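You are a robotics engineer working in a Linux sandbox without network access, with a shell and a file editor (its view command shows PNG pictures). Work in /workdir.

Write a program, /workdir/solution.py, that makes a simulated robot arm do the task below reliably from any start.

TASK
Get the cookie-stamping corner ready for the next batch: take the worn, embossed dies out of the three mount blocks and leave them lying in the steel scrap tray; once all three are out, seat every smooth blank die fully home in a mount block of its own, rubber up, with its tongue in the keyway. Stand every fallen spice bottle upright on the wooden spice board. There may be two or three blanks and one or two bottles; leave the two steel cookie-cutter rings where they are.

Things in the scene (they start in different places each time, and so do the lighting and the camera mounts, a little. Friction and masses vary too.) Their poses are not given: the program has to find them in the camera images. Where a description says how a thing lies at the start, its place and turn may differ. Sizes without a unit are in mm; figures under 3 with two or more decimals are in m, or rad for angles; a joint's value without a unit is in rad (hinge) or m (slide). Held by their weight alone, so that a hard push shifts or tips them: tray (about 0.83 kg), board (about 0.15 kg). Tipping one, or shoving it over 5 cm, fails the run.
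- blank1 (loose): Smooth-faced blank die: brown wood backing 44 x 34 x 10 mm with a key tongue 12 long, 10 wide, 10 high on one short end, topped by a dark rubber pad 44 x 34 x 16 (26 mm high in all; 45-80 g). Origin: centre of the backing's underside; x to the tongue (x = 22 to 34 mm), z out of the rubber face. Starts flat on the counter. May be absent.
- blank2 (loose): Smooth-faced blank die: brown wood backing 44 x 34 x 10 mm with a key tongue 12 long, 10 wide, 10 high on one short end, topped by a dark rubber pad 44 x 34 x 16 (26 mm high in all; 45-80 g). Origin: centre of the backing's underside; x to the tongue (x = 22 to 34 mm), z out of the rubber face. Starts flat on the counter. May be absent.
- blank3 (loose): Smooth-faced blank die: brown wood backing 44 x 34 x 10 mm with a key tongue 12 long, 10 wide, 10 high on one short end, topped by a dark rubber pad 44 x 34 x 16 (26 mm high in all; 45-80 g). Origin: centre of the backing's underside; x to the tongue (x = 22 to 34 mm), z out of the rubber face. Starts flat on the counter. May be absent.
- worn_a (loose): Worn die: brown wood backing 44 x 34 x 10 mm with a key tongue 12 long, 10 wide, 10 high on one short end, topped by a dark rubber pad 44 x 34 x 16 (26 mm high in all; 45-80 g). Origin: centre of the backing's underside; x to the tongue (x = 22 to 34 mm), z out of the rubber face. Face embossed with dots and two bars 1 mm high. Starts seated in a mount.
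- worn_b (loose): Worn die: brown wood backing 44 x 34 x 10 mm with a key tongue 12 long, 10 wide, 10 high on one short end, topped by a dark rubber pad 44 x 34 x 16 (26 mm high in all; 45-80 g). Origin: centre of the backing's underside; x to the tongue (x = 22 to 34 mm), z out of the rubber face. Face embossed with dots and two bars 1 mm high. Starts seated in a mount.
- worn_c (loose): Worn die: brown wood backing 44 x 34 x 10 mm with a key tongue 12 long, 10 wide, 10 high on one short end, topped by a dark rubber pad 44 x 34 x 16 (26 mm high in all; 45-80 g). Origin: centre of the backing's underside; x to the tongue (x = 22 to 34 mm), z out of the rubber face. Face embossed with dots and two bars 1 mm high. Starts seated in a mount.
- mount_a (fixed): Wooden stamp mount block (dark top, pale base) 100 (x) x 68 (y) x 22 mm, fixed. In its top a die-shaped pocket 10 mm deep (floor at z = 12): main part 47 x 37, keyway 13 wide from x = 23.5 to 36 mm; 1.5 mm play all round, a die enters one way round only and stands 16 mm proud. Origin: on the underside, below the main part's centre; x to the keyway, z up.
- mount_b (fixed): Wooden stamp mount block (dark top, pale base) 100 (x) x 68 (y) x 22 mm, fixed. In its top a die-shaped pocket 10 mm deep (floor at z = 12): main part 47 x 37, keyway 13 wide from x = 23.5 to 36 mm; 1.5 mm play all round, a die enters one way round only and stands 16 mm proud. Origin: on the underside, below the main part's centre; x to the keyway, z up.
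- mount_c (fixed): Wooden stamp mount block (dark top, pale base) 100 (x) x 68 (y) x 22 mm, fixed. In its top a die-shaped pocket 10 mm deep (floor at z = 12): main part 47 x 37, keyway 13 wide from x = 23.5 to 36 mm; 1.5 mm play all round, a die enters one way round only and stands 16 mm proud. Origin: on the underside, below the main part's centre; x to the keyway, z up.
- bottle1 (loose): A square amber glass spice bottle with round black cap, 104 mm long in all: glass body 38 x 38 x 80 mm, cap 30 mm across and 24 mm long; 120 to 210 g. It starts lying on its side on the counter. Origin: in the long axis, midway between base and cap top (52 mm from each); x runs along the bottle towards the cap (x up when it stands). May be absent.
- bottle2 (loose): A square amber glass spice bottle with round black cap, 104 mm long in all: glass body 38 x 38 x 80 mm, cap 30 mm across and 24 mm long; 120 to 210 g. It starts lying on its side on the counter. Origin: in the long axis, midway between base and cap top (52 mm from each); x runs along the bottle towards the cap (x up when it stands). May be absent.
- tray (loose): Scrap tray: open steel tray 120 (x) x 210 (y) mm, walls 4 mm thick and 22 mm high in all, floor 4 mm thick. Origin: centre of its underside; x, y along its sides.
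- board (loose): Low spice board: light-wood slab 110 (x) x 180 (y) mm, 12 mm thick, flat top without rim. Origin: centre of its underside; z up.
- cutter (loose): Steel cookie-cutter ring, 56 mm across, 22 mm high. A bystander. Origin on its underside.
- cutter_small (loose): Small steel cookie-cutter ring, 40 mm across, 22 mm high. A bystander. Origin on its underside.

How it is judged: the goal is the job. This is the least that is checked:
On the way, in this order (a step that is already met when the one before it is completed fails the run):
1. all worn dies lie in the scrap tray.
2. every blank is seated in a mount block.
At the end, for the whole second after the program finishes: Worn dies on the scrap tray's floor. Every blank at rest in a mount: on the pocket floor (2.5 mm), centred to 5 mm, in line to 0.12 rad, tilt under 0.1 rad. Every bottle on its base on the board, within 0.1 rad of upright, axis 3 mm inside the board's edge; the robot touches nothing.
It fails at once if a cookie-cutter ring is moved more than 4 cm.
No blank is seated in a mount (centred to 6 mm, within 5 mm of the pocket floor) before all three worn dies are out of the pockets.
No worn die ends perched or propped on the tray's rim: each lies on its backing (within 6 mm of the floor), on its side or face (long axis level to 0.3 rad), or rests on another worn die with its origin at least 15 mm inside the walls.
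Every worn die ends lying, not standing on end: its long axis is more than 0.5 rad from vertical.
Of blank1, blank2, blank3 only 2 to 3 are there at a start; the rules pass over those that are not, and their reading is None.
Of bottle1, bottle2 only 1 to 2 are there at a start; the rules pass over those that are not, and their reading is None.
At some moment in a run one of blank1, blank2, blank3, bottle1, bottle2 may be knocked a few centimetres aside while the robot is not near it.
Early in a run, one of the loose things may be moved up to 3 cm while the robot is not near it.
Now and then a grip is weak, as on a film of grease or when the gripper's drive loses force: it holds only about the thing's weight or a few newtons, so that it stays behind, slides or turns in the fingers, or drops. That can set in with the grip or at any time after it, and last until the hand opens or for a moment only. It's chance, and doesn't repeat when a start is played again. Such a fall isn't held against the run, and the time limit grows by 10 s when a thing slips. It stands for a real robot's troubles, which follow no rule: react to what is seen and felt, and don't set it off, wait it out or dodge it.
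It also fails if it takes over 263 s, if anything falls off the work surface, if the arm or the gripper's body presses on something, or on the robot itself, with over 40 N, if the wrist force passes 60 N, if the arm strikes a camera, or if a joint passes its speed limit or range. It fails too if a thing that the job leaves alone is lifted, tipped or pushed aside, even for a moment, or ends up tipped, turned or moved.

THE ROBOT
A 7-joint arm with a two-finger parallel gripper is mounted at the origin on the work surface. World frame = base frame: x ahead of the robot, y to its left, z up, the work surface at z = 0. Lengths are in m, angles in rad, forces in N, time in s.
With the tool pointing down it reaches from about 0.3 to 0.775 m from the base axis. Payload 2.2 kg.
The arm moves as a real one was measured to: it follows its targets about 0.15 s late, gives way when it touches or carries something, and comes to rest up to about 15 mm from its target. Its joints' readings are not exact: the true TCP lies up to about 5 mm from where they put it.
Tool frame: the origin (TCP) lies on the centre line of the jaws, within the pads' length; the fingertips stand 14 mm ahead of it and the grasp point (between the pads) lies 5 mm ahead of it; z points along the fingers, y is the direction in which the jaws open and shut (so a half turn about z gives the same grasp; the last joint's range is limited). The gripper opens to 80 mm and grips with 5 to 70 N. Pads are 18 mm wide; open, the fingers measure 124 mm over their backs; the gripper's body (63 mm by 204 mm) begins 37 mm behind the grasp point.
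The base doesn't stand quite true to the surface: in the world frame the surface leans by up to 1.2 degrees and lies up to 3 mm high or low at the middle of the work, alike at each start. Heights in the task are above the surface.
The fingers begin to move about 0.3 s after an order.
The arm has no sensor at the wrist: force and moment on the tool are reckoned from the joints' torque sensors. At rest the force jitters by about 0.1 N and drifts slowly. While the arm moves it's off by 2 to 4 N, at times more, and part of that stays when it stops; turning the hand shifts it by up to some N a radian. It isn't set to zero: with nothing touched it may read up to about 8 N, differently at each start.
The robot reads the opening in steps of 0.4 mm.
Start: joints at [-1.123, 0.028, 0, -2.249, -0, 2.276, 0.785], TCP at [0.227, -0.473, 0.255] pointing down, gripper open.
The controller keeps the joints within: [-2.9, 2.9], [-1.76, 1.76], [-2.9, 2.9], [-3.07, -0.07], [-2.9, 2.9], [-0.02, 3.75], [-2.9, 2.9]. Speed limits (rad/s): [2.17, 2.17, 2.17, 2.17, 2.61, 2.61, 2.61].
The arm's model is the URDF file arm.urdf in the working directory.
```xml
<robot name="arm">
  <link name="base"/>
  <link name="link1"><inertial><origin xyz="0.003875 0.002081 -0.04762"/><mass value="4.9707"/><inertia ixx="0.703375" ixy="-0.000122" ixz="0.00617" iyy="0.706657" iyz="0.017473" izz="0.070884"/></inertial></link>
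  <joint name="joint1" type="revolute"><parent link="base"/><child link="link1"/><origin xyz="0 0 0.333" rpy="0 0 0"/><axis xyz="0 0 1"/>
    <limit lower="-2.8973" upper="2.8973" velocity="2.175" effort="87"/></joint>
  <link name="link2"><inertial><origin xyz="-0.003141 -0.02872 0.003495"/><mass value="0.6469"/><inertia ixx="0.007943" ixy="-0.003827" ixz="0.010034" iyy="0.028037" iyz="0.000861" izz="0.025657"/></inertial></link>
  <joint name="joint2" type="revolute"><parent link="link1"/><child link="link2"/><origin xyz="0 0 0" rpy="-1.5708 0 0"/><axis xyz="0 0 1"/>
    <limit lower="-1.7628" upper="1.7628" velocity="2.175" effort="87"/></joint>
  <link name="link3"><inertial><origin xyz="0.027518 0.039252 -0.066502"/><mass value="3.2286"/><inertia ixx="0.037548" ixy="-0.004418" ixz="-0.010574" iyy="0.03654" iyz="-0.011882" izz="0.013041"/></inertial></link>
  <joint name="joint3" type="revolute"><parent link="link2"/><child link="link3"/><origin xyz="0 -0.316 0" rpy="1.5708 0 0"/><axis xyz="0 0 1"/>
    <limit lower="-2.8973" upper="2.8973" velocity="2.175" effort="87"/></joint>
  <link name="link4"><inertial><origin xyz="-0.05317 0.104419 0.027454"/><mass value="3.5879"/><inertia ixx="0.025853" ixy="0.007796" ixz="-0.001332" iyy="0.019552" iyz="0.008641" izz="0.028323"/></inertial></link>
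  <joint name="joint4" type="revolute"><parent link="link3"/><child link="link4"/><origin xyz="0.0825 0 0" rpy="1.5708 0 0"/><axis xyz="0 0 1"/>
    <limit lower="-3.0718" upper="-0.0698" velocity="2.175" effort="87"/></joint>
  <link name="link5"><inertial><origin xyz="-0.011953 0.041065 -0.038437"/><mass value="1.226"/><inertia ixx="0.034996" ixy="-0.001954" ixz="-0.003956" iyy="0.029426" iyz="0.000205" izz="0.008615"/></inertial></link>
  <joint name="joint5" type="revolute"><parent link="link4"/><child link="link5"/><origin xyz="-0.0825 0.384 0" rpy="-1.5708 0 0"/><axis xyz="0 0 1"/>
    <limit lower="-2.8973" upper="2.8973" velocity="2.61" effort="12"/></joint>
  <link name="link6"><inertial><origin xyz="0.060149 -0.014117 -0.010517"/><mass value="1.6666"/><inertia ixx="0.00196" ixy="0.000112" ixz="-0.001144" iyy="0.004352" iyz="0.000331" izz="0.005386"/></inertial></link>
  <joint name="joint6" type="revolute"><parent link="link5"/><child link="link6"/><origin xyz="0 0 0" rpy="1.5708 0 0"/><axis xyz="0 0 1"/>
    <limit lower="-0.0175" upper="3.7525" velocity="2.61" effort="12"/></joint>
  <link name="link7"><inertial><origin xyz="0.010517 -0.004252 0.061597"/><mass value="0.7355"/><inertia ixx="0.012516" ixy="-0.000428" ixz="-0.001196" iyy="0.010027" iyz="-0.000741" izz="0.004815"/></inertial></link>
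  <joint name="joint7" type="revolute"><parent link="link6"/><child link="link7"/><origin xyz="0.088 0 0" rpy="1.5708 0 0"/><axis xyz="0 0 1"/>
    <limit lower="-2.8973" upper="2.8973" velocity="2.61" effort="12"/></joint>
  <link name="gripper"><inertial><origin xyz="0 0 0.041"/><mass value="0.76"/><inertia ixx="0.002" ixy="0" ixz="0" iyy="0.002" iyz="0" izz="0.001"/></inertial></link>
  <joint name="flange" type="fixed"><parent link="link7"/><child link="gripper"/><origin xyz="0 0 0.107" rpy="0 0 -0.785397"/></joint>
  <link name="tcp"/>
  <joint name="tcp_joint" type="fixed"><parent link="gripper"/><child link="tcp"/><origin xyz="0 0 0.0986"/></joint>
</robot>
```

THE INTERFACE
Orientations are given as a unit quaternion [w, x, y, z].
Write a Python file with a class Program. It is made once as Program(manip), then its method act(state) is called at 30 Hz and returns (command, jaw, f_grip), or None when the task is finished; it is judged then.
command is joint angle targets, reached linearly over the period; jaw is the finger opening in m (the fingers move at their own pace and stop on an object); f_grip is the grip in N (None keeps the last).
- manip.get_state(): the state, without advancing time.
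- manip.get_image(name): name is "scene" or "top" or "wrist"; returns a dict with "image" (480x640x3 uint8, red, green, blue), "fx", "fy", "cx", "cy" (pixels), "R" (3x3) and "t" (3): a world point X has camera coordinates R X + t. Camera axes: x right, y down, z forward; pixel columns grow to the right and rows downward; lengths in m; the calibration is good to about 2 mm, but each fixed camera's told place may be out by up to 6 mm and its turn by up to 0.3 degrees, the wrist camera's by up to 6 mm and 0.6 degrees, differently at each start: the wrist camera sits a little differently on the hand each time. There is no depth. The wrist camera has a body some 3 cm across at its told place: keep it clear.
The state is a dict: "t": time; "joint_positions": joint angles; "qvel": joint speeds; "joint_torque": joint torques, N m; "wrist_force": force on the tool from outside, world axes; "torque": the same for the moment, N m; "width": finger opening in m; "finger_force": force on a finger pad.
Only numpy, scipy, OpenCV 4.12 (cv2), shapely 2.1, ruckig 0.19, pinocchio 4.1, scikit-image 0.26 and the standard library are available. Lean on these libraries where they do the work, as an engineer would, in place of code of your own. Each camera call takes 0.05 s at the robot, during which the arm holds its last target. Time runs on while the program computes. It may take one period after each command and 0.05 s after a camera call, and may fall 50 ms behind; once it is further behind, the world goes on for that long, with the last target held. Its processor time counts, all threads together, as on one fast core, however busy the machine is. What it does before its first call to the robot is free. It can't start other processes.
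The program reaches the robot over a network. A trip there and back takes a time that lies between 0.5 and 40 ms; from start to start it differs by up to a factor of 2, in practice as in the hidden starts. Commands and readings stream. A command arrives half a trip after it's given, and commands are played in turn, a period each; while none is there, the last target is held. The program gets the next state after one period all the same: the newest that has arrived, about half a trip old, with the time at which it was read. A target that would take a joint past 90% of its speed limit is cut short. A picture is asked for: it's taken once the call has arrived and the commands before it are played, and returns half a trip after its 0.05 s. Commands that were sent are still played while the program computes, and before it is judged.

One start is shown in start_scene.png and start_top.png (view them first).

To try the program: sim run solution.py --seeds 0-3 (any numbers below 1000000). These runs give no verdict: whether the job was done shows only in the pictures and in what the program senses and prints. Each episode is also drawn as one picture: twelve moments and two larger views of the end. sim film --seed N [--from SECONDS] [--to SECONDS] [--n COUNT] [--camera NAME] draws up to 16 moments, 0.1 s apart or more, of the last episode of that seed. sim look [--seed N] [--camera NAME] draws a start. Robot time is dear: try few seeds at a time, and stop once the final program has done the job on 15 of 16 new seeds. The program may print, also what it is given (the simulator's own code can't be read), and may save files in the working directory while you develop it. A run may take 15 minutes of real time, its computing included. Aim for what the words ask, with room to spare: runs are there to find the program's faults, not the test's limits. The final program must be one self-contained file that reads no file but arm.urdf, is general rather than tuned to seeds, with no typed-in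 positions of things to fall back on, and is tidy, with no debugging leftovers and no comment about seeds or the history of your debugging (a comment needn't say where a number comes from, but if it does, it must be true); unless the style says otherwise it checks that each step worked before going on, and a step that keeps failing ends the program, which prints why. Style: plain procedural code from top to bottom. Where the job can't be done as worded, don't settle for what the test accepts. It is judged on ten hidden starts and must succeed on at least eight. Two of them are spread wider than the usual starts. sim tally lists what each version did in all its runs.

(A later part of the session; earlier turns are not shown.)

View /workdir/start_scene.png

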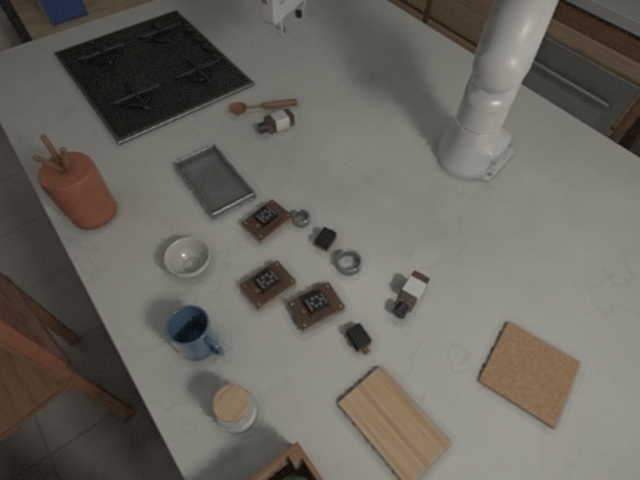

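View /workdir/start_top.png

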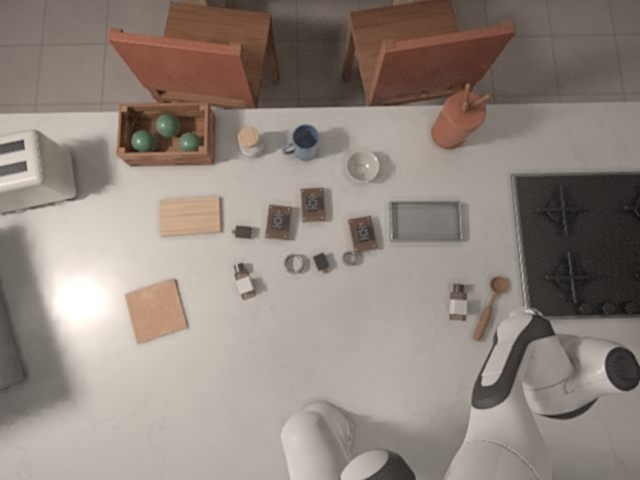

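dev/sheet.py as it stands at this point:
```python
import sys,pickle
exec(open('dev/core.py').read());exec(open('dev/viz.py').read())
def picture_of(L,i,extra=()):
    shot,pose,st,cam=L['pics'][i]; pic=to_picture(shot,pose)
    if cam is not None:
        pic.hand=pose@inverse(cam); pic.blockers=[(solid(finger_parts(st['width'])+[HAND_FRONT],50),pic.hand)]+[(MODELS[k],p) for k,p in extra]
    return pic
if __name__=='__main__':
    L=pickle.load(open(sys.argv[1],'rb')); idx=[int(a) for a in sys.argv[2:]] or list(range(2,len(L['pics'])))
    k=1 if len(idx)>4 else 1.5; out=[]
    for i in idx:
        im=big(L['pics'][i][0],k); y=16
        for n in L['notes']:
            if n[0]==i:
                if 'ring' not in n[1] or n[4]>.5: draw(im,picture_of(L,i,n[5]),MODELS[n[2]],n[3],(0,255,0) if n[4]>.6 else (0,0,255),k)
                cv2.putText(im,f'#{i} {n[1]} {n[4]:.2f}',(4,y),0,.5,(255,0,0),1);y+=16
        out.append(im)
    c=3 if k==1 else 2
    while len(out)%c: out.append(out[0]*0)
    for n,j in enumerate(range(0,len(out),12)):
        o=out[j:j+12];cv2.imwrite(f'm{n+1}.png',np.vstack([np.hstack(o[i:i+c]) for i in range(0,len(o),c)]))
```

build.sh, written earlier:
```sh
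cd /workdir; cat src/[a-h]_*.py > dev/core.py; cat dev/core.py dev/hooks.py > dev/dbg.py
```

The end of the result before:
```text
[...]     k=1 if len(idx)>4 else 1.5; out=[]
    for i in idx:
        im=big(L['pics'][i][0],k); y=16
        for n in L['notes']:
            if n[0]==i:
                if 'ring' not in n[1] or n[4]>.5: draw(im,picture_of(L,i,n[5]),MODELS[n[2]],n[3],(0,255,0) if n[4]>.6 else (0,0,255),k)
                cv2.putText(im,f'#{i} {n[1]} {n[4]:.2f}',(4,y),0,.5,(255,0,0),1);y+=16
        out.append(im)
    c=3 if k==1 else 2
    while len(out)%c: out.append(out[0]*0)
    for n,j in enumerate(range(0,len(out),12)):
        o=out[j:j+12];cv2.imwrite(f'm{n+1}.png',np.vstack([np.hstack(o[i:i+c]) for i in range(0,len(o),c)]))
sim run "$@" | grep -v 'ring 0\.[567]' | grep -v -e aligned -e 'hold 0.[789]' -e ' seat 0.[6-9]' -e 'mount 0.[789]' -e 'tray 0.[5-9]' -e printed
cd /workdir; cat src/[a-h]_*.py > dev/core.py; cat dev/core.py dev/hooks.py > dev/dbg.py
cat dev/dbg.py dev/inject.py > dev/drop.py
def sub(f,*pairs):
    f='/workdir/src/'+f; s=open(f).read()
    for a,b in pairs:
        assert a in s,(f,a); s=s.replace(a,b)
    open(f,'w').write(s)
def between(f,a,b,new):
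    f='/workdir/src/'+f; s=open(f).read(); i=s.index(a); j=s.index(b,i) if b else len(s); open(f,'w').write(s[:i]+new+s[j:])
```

```bash
cd /workdir; export OMP_NUM_THREADS=1; sh dev/build.sh; python dev/sheet.py data/run_227024115.pkl 4 5 6 8 9 12; cp m1.png m3.png; python dev/sheet.py data/run_226999090.pkl 7 8 9 10; sim tally
```

View /workdir/m3.png

View /workdir/m1.png

```text
version 1, dev/explore.py: 1 runs, on seeds 1; peak wrist force 2 N, highest fall 0 mm, largest shift of a thing to be left alone 0 mm
version 2, dev/explore2.py: 1 runs, on seeds 2; peak wrist force 15 N, highest fall 0 mm, largest shift of a thing to be left alone 0 mm
version 3, dev/dbg.py: 1 runs, on seeds 1; peak wrist force 16 N, highest fall 4 mm, largest shift of a thing to be left alone 0 mm
version 4, dev/dbg.py: 1 runs, on seeds 2; peak wrist force 22 N, highest fall 0 mm, largest shift of a thing to be left alone 0 mm
version 5, dev/dbg.py: 1 runs, on seeds 3; peak wrist force 6 N, highest fall 0 mm, largest shift of a thing to be left alone 0 mm
version 6, dev/dbg.py: 3 runs, on seeds 4-6; peak wrist force 13 N, highest fall 0 mm, largest shift of a thing to be left alone 0 mm
version 7, dev/drop.py: 3 runs, on seeds 7-9; peak wrist force 7 N, highest fall 71 mm, largest shift of a thing to be left alone 7 mm
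version 8, dev/drop.py: 3 runs, on seeds 8-10; peak wrist force 10 N, highest fall 92 mm, largest shift of a thing to be left alone 7 mm
The program as it stands hasn't run.
```

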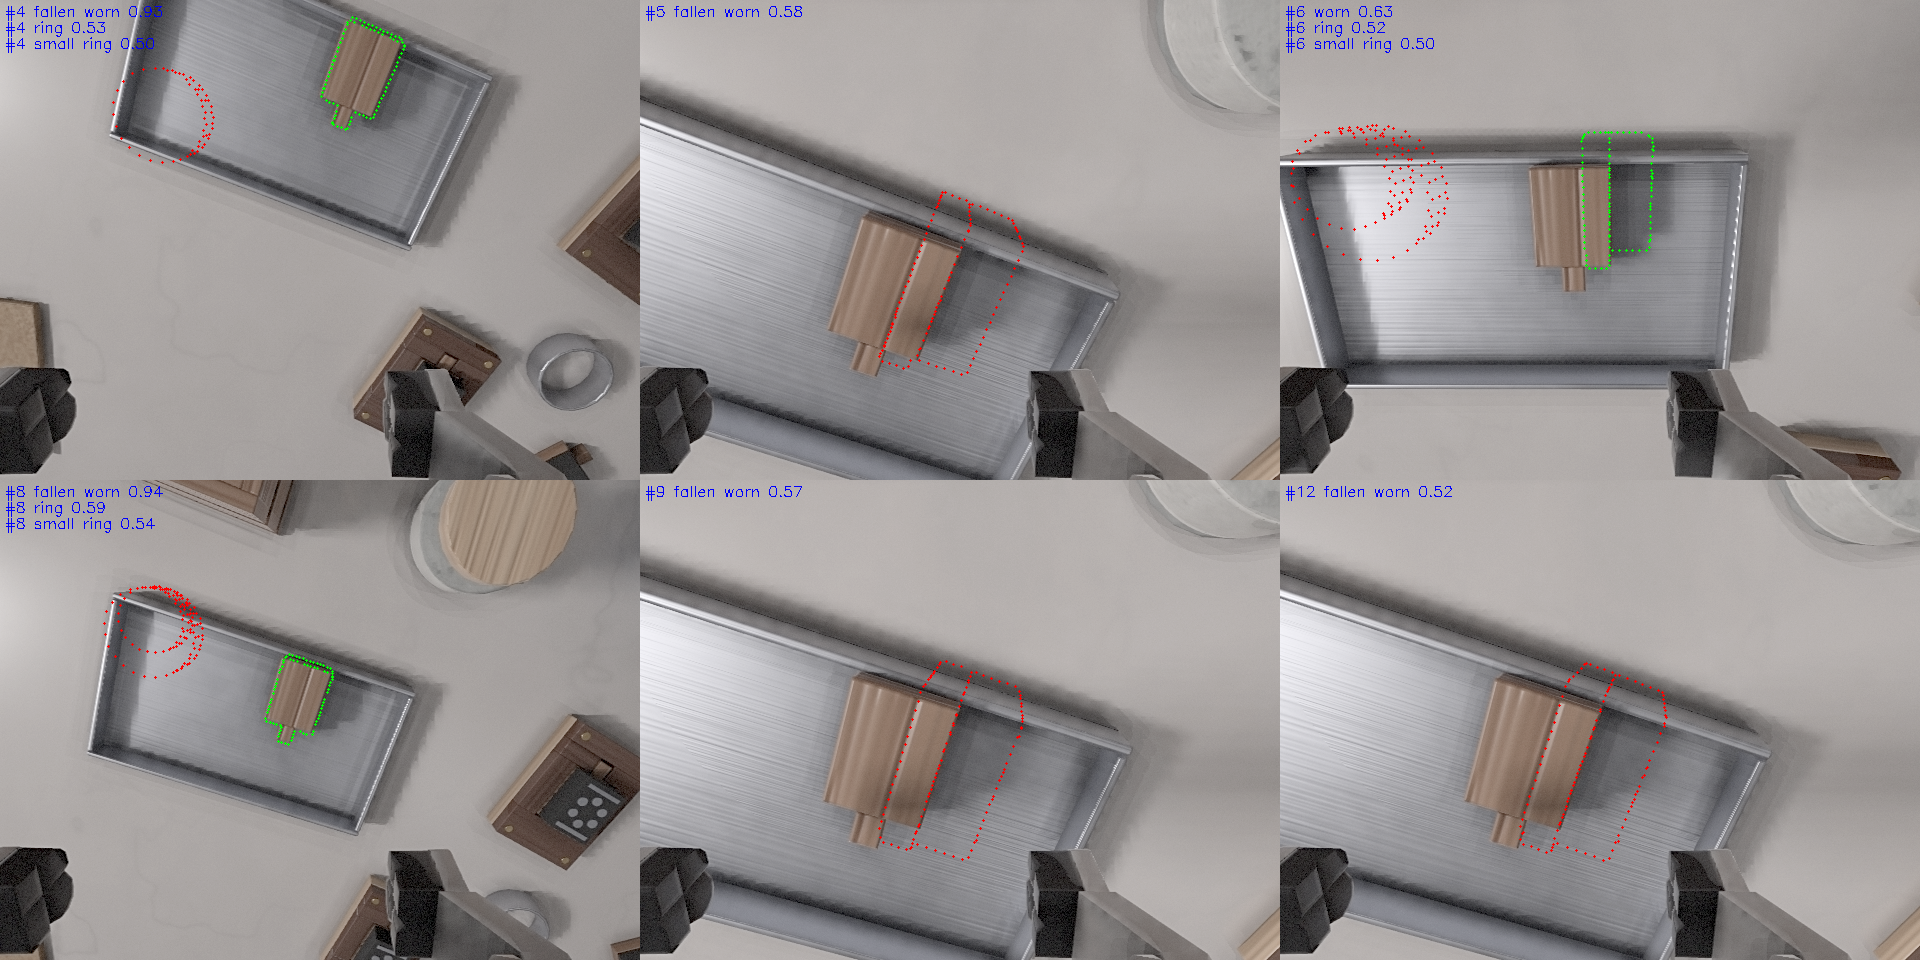

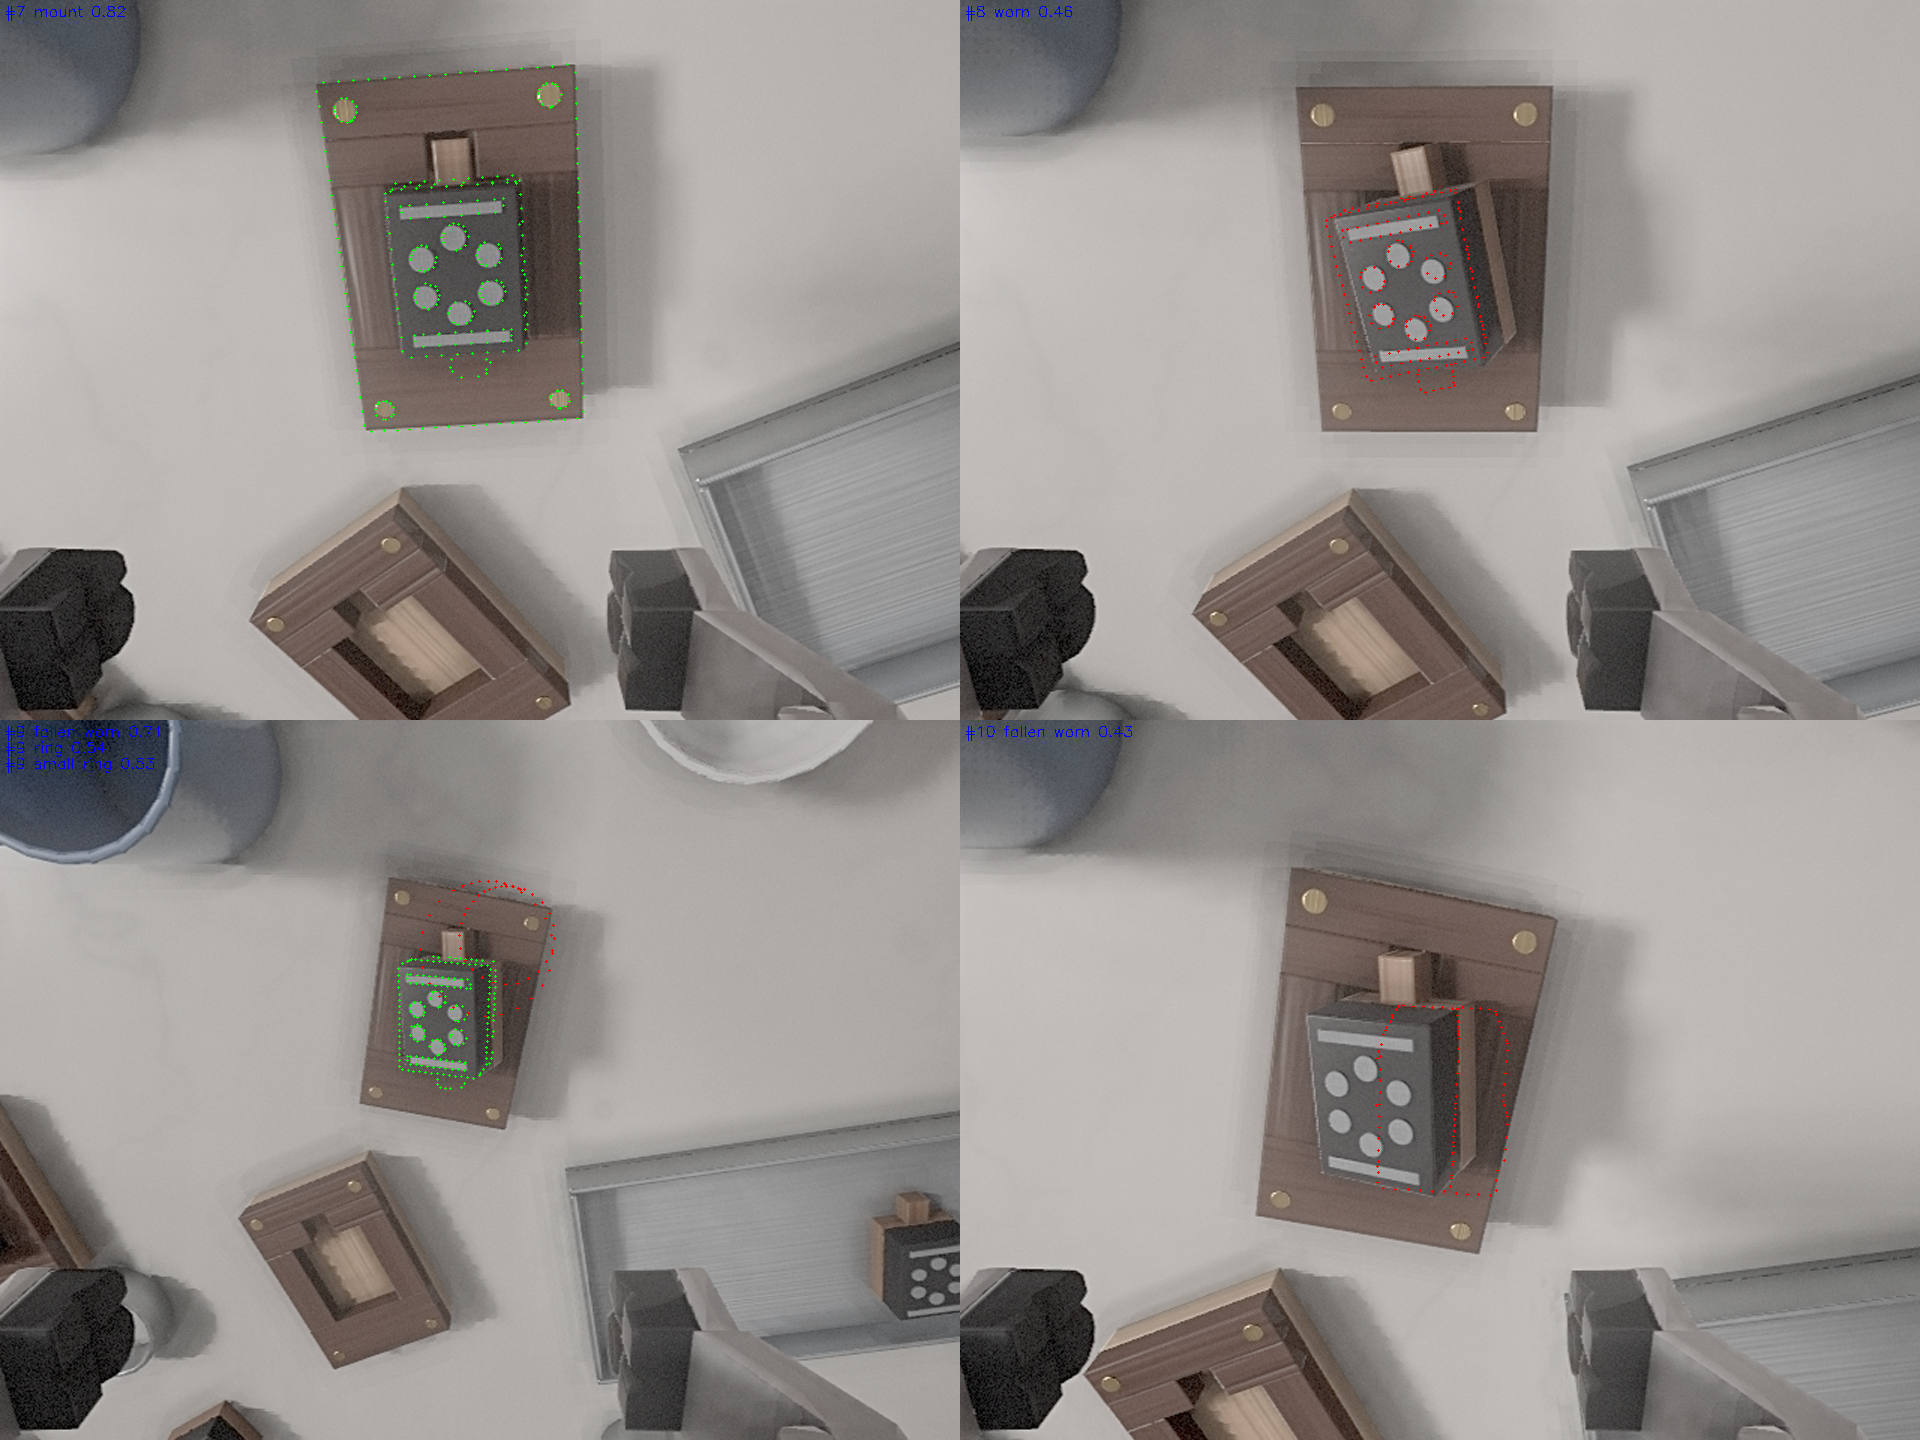

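```bash
cd /workdir; export OMP_NUM_THREADS=1; cat dev/viz.py; python - <<'EOF'
import pickle,glob,numpy as np
for f in sorted(glob.glob('data/run_*.pkl')):
    L=pickle.load(open(f,'rb'))
    print(f,len(L['pics']),[(n[0],n[1][7:],round(n[4],2)) for n in L['notes'] if 'fallen' in n[1]])
EOF
```

```text
from scipy.spatial.transform import Rotation
def draw(img,picture,model,pose,col=(0,255,0),k=2):
    pts,n,c=visible_edges(picture,model,pose)
    for u in project(picture,apply(inverse(picture.pose)@pose,pts)):
        cv2.circle(img,(int(round((u[0]+.5)*k-.5)),int(round((u[1]+.5)*k-.5))),1,col,-1)
def big(shot,k=2): return cv2.resize((255*(shot['image'][:,:,::-1]/255.)**.7).astype(np.uint8),None,fx=k,fy=k,interpolation=cv2.INTER_CUBIC)
def desc(p): return np.r_[p[:3,3]*1e3,Rotation.from_matrix(p[:3,:3]).as_euler('xyz')*1e3].round(1)
np.set_printoptions(precision=2,suppress=True,linewidth=170)
data/run_225696266.pkl 29 [(20, 'blank', np.float64(0.98)), (21, 'blank', np.float64(0.93))]
data/run_226096555.pkl 24 [(20, 'blank', np.float64(0.66)), (22, 'blank', np.float64(0.69)), (23, 'blank', np.float64(0.66))]
data/run_226314103.pkl 35 [(26, 'bottle', np.float64(0.83)), (27, 'bottle', np.float64(0.83)), (29, 'bottle', np.float64(0.79)), (30, 'bottle', np.float64(0.94)), (33, 'bottle', np.float64(0.82)), (34, 'bottle', np.float64(0.8))]
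data/run_226516910.pkl 29 [(26, 'bottle', np.float64(0.47)), (27, 'bottle', np.float64(0.84)), (28, 'bottle', np.float64(0.75))]
data/run_226520138.pkl 27 [(23, 'bottle', np.float64(0.63)), (26, 'bottle', np.float64(0.81))]
data/run_226575005.pkl 40 [(16, 'blank', np.float64(0.63)), (17, 'blank', np.float64(0.85)), (18, 'blank', np.float64(0.81)), (20, 'blank', np.float64(0.74)), (33, 'bottle', np.float64(0.42)), (34, 'bottle', np.float64(0.75)), (35, 'bottle', np.float64(0.44)), (37, 'bottle', np.float64(0.32)), (38, 'bottle', np.float64(0.21)), (39, 'bottle', np.float64(0.02))]
data/run_226722891.pkl 14 [(8, 'worn', np.float64(0.53)), (10, 'worn', np.float64(0.48)), (11, 'worn', np.float64(0.57)), (12, 'worn', np.float64(0.24)), (13, 'worn', np.float64(0.35))]
data/run_226768961.pkl 34 [(4, 'worn', np.float64(0.58)), (5, 'worn', np.float64(0.82)), (15, 'blank', np.float64(0.94)), (16, 'blank', np.float64(0.93))]
data/run_226831400.pkl 40 [(5, 'worn', np.float64(0.84)), (6, 'worn', np.float64(0.78)), (16, 'blank', np.float64(0.9)), (17, 'blank', np.float64(0.96)), (32, 'bottle', np.float64(0.83)), (33, 'bottle', np.float64(0.79))]
data/run_226999090.pkl 15 [(9, 'worn', np.float64(0.71)), (10, 'worn', np.float64(0.43)), (12, 'worn', np.float64(0.47)), (13, 'worn', np.float64(0.41)), (14, 'worn', np.float64(0.48))]
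data/run_227024115.pkl 18 [(4, 'worn', np.float64(0.93)), (5, 'worn', np.float64(0.58)), (8, 'worn', np.float64(0.94)), (9, 'worn', np.float64(0.57)), (11, 'worn', np.float64(0.94)), (12, 'worn', np.float64(0.52)), (14, 'worn', np.float64(0.48)), (15, 'worn', np.float64(0.46)), (16, 'worn', np.float64(0.64)), (17, 'worn', np.float64(0.4))]
data/run_227099861.pkl 38 [(21, 'blank', np.float64(0.98)), (22, 'blank', np.float64(0.95)), (34, 'bottle', np.float64(0.99)), (35, 'bottle', np.float64(0.95))]
```

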